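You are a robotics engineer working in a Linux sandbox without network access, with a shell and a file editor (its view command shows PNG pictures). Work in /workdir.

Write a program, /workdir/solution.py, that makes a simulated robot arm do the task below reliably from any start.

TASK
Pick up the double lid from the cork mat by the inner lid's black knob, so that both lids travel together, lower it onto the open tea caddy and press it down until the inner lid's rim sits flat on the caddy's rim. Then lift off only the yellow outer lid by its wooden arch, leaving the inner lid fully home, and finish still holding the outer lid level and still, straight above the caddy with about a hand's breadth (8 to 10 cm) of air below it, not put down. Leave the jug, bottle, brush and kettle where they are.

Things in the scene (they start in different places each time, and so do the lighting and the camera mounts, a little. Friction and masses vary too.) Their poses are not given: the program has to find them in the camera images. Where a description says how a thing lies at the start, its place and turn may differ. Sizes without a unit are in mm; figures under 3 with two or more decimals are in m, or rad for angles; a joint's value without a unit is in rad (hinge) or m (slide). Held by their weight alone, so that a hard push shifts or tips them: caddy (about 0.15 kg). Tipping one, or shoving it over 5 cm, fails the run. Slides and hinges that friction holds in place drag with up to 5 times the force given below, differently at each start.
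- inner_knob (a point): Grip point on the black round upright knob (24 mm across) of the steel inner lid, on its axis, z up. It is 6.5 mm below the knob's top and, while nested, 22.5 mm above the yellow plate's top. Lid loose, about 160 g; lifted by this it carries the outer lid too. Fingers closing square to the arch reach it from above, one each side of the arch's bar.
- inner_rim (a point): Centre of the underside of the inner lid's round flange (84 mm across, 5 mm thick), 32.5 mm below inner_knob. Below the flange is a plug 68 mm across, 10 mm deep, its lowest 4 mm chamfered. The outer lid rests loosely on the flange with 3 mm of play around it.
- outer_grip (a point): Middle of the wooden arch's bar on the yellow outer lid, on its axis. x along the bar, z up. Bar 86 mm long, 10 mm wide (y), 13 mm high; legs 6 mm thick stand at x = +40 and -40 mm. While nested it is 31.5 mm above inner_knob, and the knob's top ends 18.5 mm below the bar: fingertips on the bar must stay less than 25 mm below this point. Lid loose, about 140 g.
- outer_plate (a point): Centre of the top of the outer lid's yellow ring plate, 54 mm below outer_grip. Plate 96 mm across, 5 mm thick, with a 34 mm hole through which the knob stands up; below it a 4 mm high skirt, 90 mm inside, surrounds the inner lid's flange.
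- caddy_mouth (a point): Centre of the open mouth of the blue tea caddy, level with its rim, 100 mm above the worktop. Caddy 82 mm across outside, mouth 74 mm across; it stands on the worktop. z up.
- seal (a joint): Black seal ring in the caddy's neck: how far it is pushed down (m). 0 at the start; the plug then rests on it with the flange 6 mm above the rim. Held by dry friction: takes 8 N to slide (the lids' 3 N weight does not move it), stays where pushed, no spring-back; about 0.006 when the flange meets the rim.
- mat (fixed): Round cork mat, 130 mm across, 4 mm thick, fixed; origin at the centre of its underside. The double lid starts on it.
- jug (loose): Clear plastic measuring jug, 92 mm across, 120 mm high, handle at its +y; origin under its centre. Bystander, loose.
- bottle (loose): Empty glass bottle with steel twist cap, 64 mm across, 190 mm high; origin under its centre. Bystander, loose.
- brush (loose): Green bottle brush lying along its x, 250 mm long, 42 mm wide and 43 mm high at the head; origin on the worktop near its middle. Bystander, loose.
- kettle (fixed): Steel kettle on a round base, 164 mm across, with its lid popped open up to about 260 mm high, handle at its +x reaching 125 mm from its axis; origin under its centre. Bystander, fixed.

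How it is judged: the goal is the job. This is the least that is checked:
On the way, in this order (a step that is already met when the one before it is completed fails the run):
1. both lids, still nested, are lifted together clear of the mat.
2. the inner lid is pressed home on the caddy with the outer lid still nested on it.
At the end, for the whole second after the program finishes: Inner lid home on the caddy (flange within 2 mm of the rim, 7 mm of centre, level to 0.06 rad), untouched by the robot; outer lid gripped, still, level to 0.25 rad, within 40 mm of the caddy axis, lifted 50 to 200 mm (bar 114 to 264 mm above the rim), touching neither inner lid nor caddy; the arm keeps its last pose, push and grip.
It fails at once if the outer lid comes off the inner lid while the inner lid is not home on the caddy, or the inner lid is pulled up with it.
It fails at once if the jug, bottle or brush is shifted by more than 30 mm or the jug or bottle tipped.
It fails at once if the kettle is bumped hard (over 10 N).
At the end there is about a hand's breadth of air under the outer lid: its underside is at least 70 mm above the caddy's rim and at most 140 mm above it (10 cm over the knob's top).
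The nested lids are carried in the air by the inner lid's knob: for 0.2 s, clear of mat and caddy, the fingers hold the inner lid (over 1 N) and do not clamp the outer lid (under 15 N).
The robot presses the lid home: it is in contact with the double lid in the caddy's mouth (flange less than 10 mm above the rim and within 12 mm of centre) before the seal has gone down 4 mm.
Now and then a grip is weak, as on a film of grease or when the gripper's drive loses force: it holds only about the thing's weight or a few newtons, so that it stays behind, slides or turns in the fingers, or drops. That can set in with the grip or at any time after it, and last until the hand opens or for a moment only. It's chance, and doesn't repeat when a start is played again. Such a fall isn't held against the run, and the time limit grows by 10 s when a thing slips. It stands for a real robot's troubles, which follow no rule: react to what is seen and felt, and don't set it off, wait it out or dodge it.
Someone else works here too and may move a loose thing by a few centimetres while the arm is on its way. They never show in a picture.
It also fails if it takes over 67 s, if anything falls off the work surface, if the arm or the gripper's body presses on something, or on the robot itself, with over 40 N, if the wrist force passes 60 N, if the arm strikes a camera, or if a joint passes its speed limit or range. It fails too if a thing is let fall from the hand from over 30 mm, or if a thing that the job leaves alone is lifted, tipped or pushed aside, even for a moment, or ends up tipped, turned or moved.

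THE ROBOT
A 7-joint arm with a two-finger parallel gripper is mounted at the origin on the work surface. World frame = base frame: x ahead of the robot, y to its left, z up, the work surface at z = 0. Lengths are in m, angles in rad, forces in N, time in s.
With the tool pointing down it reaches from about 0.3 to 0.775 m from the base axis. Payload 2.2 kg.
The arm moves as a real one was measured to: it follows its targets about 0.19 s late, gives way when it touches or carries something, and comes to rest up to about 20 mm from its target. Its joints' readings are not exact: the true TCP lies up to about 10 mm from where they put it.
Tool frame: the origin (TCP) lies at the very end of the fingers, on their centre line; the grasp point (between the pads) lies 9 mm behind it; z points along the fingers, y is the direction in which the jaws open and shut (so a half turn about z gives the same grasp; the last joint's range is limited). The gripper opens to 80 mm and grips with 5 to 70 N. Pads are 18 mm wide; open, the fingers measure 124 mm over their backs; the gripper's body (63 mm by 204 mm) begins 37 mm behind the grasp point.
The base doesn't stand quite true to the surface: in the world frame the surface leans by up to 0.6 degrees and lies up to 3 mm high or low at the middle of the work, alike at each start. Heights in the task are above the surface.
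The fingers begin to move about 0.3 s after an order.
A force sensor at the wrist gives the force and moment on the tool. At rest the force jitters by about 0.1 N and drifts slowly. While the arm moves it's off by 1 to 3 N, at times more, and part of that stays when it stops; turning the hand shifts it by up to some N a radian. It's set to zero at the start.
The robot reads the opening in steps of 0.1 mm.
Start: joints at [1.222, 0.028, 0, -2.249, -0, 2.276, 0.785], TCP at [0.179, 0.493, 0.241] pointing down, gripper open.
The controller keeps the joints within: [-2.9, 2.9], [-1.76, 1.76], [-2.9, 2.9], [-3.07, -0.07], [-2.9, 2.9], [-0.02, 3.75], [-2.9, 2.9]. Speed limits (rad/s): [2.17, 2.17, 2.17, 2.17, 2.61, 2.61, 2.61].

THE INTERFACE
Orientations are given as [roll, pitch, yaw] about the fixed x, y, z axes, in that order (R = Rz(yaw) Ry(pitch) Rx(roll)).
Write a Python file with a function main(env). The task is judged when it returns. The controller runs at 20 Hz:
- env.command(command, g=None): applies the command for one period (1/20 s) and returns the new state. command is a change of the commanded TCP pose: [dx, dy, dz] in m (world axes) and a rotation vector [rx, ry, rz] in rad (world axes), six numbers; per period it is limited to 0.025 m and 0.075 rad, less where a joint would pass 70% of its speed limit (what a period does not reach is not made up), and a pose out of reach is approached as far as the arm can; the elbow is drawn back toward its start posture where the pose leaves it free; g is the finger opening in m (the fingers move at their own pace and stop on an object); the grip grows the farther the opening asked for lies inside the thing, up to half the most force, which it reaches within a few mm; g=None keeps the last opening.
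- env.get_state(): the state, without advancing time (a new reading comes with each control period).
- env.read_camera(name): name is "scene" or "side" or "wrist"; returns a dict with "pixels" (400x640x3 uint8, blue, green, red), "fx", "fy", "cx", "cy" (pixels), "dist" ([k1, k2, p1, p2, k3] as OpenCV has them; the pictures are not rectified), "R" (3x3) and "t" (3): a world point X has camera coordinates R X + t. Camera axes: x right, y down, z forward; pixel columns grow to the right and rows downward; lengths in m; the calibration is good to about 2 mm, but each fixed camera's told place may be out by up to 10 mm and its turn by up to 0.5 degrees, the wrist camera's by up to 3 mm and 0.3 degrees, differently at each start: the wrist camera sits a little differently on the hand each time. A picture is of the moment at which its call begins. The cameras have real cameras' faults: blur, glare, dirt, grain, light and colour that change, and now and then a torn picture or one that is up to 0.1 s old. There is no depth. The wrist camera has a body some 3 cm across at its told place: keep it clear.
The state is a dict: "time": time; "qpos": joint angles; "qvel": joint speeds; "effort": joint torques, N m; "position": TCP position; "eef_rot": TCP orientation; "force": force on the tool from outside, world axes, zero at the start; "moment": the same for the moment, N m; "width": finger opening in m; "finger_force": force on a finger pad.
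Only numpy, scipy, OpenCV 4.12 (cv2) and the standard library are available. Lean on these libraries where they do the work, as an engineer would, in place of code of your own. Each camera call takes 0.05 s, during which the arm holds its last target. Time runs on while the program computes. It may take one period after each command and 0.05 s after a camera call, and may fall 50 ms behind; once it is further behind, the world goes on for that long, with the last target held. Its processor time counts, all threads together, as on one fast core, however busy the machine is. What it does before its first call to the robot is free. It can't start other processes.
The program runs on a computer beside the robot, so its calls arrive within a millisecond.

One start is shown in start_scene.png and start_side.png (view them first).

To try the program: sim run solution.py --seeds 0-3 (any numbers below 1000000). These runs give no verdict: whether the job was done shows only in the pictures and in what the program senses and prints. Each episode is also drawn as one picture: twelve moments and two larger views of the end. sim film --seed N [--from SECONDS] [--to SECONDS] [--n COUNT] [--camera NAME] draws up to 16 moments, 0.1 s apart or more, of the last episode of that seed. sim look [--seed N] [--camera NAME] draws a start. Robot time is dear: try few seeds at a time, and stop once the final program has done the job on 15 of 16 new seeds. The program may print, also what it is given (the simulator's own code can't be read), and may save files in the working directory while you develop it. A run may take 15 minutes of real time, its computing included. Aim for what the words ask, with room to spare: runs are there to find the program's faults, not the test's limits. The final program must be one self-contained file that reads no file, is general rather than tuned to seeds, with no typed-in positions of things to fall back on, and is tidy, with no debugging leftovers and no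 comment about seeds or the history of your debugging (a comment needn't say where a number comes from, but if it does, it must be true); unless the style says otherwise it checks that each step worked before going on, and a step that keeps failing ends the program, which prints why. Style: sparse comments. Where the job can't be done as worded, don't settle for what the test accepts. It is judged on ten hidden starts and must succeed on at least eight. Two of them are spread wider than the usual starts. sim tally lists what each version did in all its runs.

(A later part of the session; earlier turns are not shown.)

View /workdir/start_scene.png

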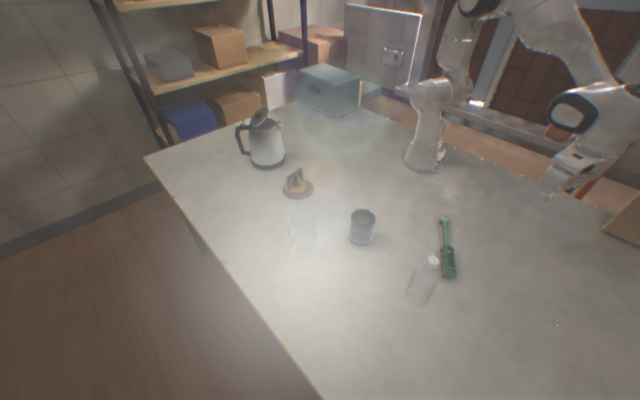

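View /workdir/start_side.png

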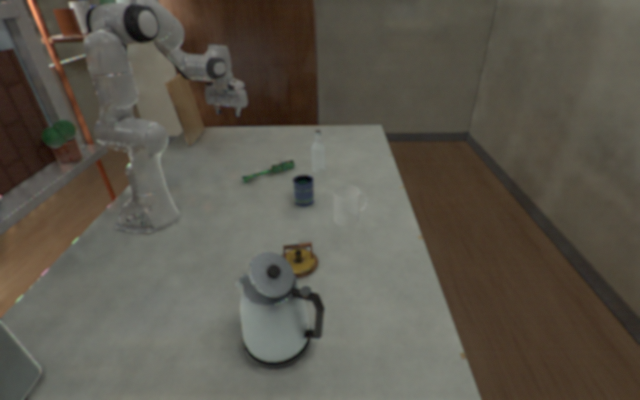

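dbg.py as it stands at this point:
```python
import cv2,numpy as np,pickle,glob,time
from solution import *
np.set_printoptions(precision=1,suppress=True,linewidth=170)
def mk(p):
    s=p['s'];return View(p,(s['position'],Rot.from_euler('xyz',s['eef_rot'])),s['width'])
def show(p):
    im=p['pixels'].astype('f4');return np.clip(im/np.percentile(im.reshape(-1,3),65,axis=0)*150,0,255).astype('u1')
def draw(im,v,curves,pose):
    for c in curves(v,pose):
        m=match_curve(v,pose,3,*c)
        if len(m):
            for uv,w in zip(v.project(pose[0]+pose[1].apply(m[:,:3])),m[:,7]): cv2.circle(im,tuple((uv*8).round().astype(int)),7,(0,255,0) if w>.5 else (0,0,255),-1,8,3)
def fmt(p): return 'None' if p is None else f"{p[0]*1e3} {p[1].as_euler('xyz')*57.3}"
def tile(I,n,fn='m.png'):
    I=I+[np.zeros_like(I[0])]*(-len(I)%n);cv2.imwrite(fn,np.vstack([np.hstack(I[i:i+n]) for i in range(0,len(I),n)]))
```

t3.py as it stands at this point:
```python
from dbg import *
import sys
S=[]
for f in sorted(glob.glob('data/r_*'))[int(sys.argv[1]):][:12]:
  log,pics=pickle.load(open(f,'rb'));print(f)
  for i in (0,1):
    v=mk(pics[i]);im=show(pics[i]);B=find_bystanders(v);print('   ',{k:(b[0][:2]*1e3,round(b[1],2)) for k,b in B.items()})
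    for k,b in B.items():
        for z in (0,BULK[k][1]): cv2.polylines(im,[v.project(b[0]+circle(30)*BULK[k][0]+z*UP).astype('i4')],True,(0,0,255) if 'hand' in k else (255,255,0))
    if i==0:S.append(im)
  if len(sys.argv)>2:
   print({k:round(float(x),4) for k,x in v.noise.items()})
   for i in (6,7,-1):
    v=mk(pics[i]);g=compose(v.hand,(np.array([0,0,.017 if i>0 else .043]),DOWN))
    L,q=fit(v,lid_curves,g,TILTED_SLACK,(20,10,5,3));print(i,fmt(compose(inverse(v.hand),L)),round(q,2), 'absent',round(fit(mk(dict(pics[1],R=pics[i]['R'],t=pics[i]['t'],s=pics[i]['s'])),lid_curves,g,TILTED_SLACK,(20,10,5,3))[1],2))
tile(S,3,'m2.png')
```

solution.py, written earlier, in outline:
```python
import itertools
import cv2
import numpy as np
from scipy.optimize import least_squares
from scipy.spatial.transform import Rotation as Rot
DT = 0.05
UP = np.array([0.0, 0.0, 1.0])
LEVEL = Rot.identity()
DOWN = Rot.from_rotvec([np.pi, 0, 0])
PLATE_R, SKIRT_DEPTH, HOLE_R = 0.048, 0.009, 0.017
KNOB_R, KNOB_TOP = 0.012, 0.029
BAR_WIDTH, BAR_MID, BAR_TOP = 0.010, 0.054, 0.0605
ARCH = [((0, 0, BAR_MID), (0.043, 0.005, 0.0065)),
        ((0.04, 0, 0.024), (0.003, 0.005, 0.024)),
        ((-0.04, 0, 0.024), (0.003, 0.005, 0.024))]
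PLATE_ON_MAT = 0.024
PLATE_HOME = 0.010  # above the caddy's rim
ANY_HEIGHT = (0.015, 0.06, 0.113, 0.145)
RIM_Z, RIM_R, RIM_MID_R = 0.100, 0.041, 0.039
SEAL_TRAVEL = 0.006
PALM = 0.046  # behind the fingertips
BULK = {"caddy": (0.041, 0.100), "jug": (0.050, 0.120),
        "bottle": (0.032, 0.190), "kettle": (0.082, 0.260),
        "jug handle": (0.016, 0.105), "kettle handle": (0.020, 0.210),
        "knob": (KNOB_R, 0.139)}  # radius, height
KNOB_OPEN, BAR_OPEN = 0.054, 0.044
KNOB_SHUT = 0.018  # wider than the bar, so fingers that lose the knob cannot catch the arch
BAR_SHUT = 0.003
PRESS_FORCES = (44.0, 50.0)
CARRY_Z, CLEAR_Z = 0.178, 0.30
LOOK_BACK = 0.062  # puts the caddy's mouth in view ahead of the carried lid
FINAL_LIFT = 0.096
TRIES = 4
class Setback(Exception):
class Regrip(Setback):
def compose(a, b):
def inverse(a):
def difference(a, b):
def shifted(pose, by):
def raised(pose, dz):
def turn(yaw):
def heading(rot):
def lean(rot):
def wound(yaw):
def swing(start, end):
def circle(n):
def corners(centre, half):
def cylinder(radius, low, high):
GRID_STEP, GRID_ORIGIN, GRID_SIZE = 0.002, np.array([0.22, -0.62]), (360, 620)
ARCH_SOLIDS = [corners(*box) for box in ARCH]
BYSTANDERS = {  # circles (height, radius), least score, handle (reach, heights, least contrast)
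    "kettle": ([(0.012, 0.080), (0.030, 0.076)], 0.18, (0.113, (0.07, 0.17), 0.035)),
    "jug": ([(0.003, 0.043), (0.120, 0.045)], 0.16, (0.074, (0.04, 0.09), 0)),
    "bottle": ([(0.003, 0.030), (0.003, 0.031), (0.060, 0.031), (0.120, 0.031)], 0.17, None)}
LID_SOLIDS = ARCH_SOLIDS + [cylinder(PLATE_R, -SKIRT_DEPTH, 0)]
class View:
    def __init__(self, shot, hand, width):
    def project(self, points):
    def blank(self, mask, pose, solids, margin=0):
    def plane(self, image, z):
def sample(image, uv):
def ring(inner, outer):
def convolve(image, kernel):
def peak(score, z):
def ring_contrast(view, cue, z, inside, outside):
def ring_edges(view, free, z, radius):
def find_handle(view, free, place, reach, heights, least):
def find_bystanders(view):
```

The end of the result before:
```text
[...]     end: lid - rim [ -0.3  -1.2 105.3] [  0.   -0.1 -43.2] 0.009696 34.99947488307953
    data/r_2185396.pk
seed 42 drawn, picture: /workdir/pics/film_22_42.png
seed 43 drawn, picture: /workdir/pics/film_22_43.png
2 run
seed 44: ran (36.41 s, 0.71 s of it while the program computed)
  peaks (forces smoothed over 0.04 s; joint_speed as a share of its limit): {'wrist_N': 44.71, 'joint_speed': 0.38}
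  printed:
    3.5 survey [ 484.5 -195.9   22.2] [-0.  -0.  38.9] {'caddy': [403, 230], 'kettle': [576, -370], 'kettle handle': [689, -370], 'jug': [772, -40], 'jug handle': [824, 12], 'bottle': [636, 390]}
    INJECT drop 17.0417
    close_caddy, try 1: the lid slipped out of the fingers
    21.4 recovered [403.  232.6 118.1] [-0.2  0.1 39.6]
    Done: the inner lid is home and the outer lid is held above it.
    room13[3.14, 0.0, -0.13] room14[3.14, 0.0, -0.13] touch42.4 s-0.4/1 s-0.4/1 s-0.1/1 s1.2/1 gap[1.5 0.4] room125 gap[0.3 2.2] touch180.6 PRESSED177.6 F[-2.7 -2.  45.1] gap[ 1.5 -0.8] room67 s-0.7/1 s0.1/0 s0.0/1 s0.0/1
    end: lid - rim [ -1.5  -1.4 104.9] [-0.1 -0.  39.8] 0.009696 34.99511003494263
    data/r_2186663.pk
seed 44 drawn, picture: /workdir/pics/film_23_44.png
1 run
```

```bash
cd /workdir; python3 - <<'E'
from dbg import *
I=[]
for f in ('data/r_2183521.pk','data/r_2183765.pk'):
    log,pics=pickle.load(open(f,'rb'));print([(i,round(p['s']['time'],1)) for i,p in enumerate(pics)])
    I+=[show(pics[i]) for i in (9,10,11)]
tile(I,3)
E
sim film --seed 40 --from 13.8 --to 15.4 --n 12 --camera wrist;sim film --seed 41 --from 14.6 --to 16.2 --n 12 --camera side
```

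View /workdir/m.png

```text
[(0, 3.0), (1, 5.4), (2, 7.2), (3, 7.3), (4, 8.6), (5, 8.7), (6, 11.1), (7, 12.0), (8, 13.3), (9, 17.6), (10, 19.8), (11, 21.6), (12, 21.7), (13, 21.8), (14, 21.9), (15, 24.8), (16, 28.3), (17, 30.7), (18, 35.6), (19, 38.1), (20, 40.6)]
[(0, 3.0), (1, 5.9), (2, 7.8), (3, 7.8), (4, 9.2), (5, 9.2), (6, 11.9), (7, 12.8), (8, 14.2), (9, 18.4), (10, 20.4), (11, 22.2), (12, 22.4), (13, 22.5), (14, 22.6), (15, 25.8), (16, 29.1), (17, 29.5), (18, 32.8), (19, 35.0), (20, 35.2), (21, 35.3), (22, 35.4), (23, 38.7), (24, 41.9), (25, 44.9), (26, 47.0), (27, 47.1), (28, 47.3), (29, 47.4)]
picture: /workdir/pics/part_0_40.png
picture: /workdir/pics/part_1_41.png
```

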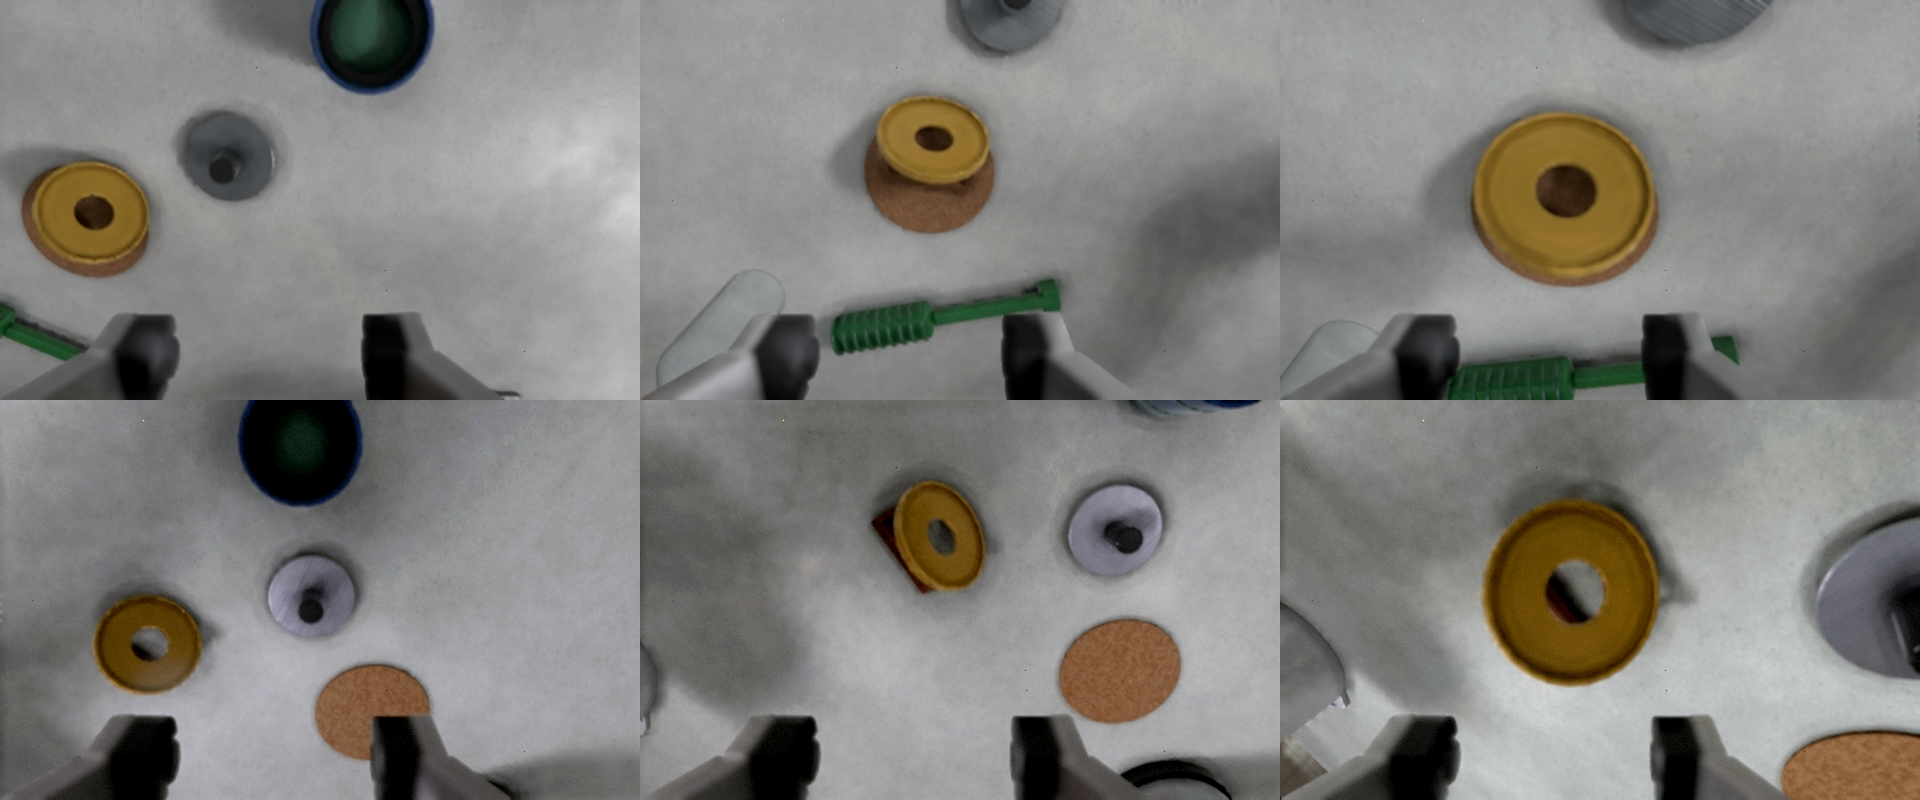

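View /workdir/pics/part_0_40.png

View /workdir/pics/part_1_41.png

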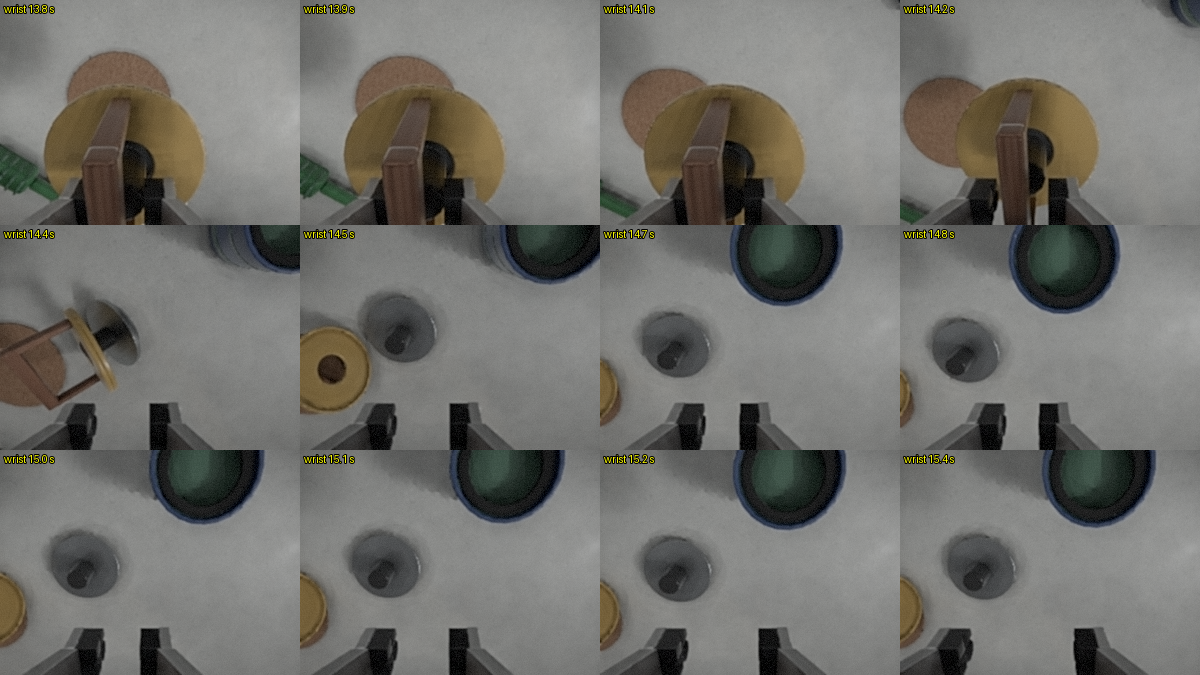

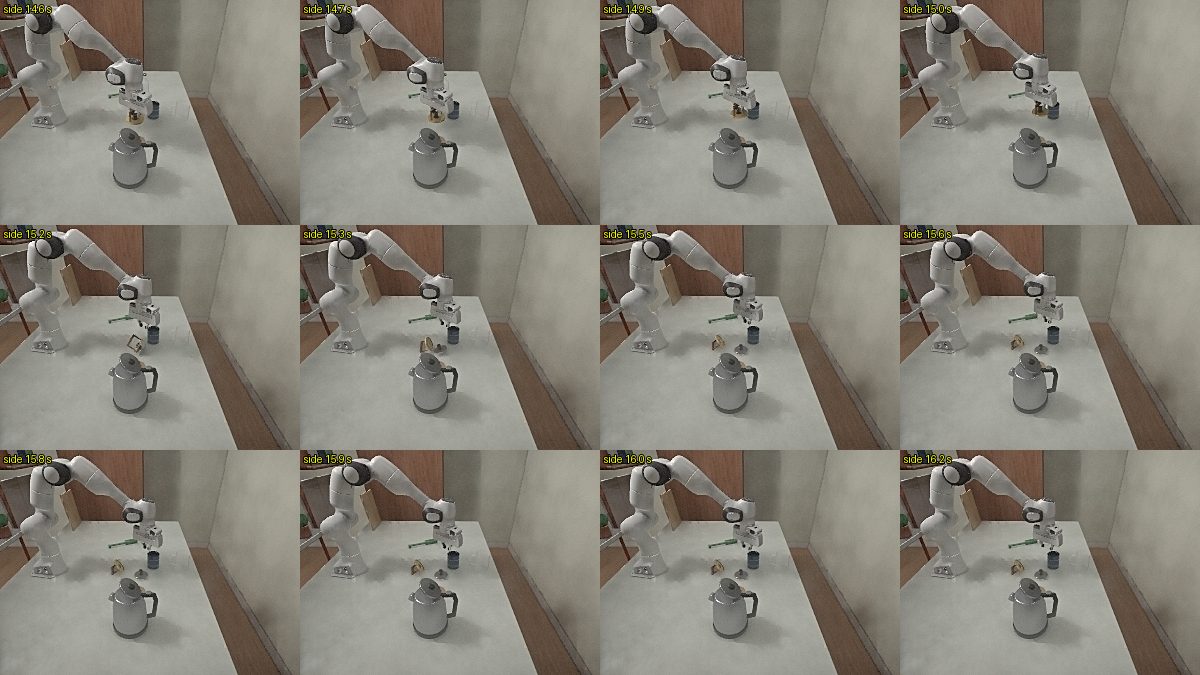

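```bash
cd /workdir; cat > t4.py <<'E'
from dbg import *
import solution as S
def bar(view,pose):
    line=np.c_[np.linspace(-.038,.038,33),np.zeros(33),np.full(33,BAR_MID)]
    r=[]
    for s in (0,.013,-.013):
        uv=view.project(pose[0]+pose[1].apply(line+[0,s,0]))[None];r.append(sample(view.cue['wood'],uv)[0]);
        if s==0:k=sample(view.free,uv)[0]>0
    return np.median((r[0]-(r[1]+r[2])/2)[k]).round(3)
for f in sorted(glob.glob('data/r_*')):
    log,pics=pickle.load(open(f,'rb'));o=[]
    for i in ((9,10,11,15,16,18,19) if '3521' in f or '3765' in f else (0,1,2,4)):
        v=mk(pics[i]);L=find_lid(v,ANY_HEIGHT if i>8 else [.024])
        o.append(L and (round(L[0][2]*1e3),round(float(fit(v,lid_curves,L,LEVEL_SLACK,(3,))[1]),2),float('%.3f'%bar(v,L))))
    print(f,o)
E
OMP_NUM_THREADS=1 python3 t4.py; python3 t3.py 7
```

View /workdir/m2.png

```text
data/r_2172418.pk [(27, 1.0, 0.116), (27, 1.0, 0.133), (29, 1.0, 0.109), (29, 0.97, 0.067)]
data/r_2174302.pk [(16, 1.0, 0.181), (24, 1.0, 0.185), (26, 0.97, 0.174), (26, 0.97, 0.12)]
data/r_2174310.pk [(25, 1.0, 0.142), (28, 1.0, 0.169), (30, 0.98, 0.127), (30, 0.96, 0.142)]
data/r_2174324.pk [(20, 1.0, 0.118), (28, 1.0, 0.148), (28, 1.0, 0.128), (28, 0.99, 0.14)]
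data/r_2175441.pk [(22, 0.99, 0.105), (23, 1.0, 0.126), (25, 0.93, 0.096), (26, 0.92, 0.066)]
data/r_2175487.pk [(20, 0.8, 0.104), (28, 0.89, 0.095), (28, 0.78, 0.094), (28, 0.75, 0.11)]
data/r_2175513.pk [(25, 1.0, 0.109), (25, 1.0, 0.127), (26, 0.97, 0.107), (27, 0.9, 0.078)]
data/r_2180155.pk [(16, 1.0, 0.181), (24, 0.97, 0.162), (26, 0.96, 0.168), (26, 0.92, 0.101)]
data/r_2181240.pk [(21, 0.92, 0.142), (29, 1.0, 0.13), (31, 0.98, 0.111), None]
data/r_2181280.pk [(26, 0.95, 0.166), (28, 1.0, 0.215), (29, 0.99, 0.169), (28, 0.97, 0.135)]
data/r_2181661.pk [(23, 0.99, 0.21), (27, 0.99, 0.23), (27, 0.96, 0.234), (28, 0.93, 0.196)]
data/r_2183521.pk [(52, 0.56, 0.003), None, None, None, (-81, 0.56, 0.011), None, (-87, 0.52, 0.007)]
data/r_2183765.pk [(47, 0.63, 0.004), None, None, None, None, None, None]
data/r_2185396.pk [(20, 0.92, 0.152), (25, 1.0, 0.195), (26, 0.97, 0.17), (27, 0.94, 0.159)]
data/r_2185634.pk [(25, 1.0, 0.094), (26, 0.99, 0.098), (27, 0.95, 0.09), (27, 0.92, 0.044)]
data/r_2186663.pk [(22, 0.99, 0.16), (27, 0.99, 0.175), (28, 0.89, 0.147), (28, 0.91, 0.134)]
data/r_2180155.pk
    {'kettle': (array([ 506., -510.]), 0.34), 'jug': (array([730.,  -2.]), 0.59), 'jug handle': (array([710.8,  69.5]), 0.59), 'bottle': (array([650., 404.]), 0.3)}
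    {}
data/r_2181240.pk
    {'kettle': (array([ 516., -420.]), 0.48), 'kettle handle': (array([ 625.1, -390.8]), 0.48), 'jug': (array([796., -40.]), 0.37), 'jug handle': (array([727.6, -11.7]), 0.37), 'bottle': (array([652., 344.]), 0.44)}
    {}
data/r_2181280.pk
    {'kettle': (array([ 496., -318.]), 0.41), 'kettle handle': (array([ 608. , -332.7]), 0.41), 'jug': (array([700.,  10.]), 0.49), 'jug handle': (array([635.9,  47. ]), 0.49), 'bottle': (array([602., 378.]), 0.37)}
    {'jug': (array([700.,  10.]), 0.27), 'jug handle': (array([631.6,  38.3]), 0.27)}
data/r_2181661.pk
    {'kettle': (array([ 488., -350.]), 0.5), 'kettle handle': (array([ 577.6, -281.2]), 0.5), 'jug': (array([764.,  -2.]), 0.5), 'jug handle': (array([711.7,  50.3]), 0.5)}
    {}
data/r_2183521.pk
    {'kettle': (array([ 520., -302.]), 0.47), 'kettle handle': (array([ 632. , -316.7]), 0.47), 'jug': (array([742.,  20.]), 0.56), 'jug handle': (array([779. ,  84.1]), 0.56), 'bottle': (array([632., 376.]), 0.39)}
    {'bottle': (array([632., 382.]), 0.27)}
data/r_2183765.pk
    {'kettle': (array([ 536., -442.]), 0.47), 'kettle handle': (array([ 640.4, -398.8]), 0.47), 'jug': (array([594., 444.]), 0.2), 'jug handle': (array([639. , 385.3]), 0.2), 'bottle': (array([596., 366.]), 0.2)}
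    {'kettle': (array([ 534., -448.]), 0.43), 'kettle handle': (array([ 643.1, -477.2]), 0.43)}
data/r_2185396.pk
    {'kettle': (array([ 520., -418.]), 0.54), 'kettle handle': (array([ 629.1, -388.8]), 0.54), 'jug': (array([720.,  42.]), 0.46), 'jug handle': (array([646.,  42.]), 0.46), 'bottle': (array([612., 360.]), 0.39)}
    {'kettle': (array([ 516., -414.]), 0.2)}
data/r_2185634.pk
    {'kettle': (array([ 472., -346.]), 0.39), 'kettle handle': (array([ 374.1, -402.5]), 0.39), 'jug': (array([746.,  22.]), 0.51), 'jug handle': (array([709. ,  86.1]), 0.51), 'bottle': (array([632., 366.]), 0.49)}
    {'kettle': (array([ 452., -348.]), 0.32), 'kettle handle': (array([ 561.1, -318.8]), 0.32)}
data/r_2186663.pk
    {'kettle': (array([ 576., -370.]), 0.5), 'kettle handle': (array([ 689., -370.]), 0.5), 'jug': (array([772., -40.]), 0.44), 'jug handle': (array([824.3,  12.3]), 0.44), 'bottle': (array([636., 390.]), 0.35)}
    {'kettle': (array([ 574., -366.]), 0.45)}
```

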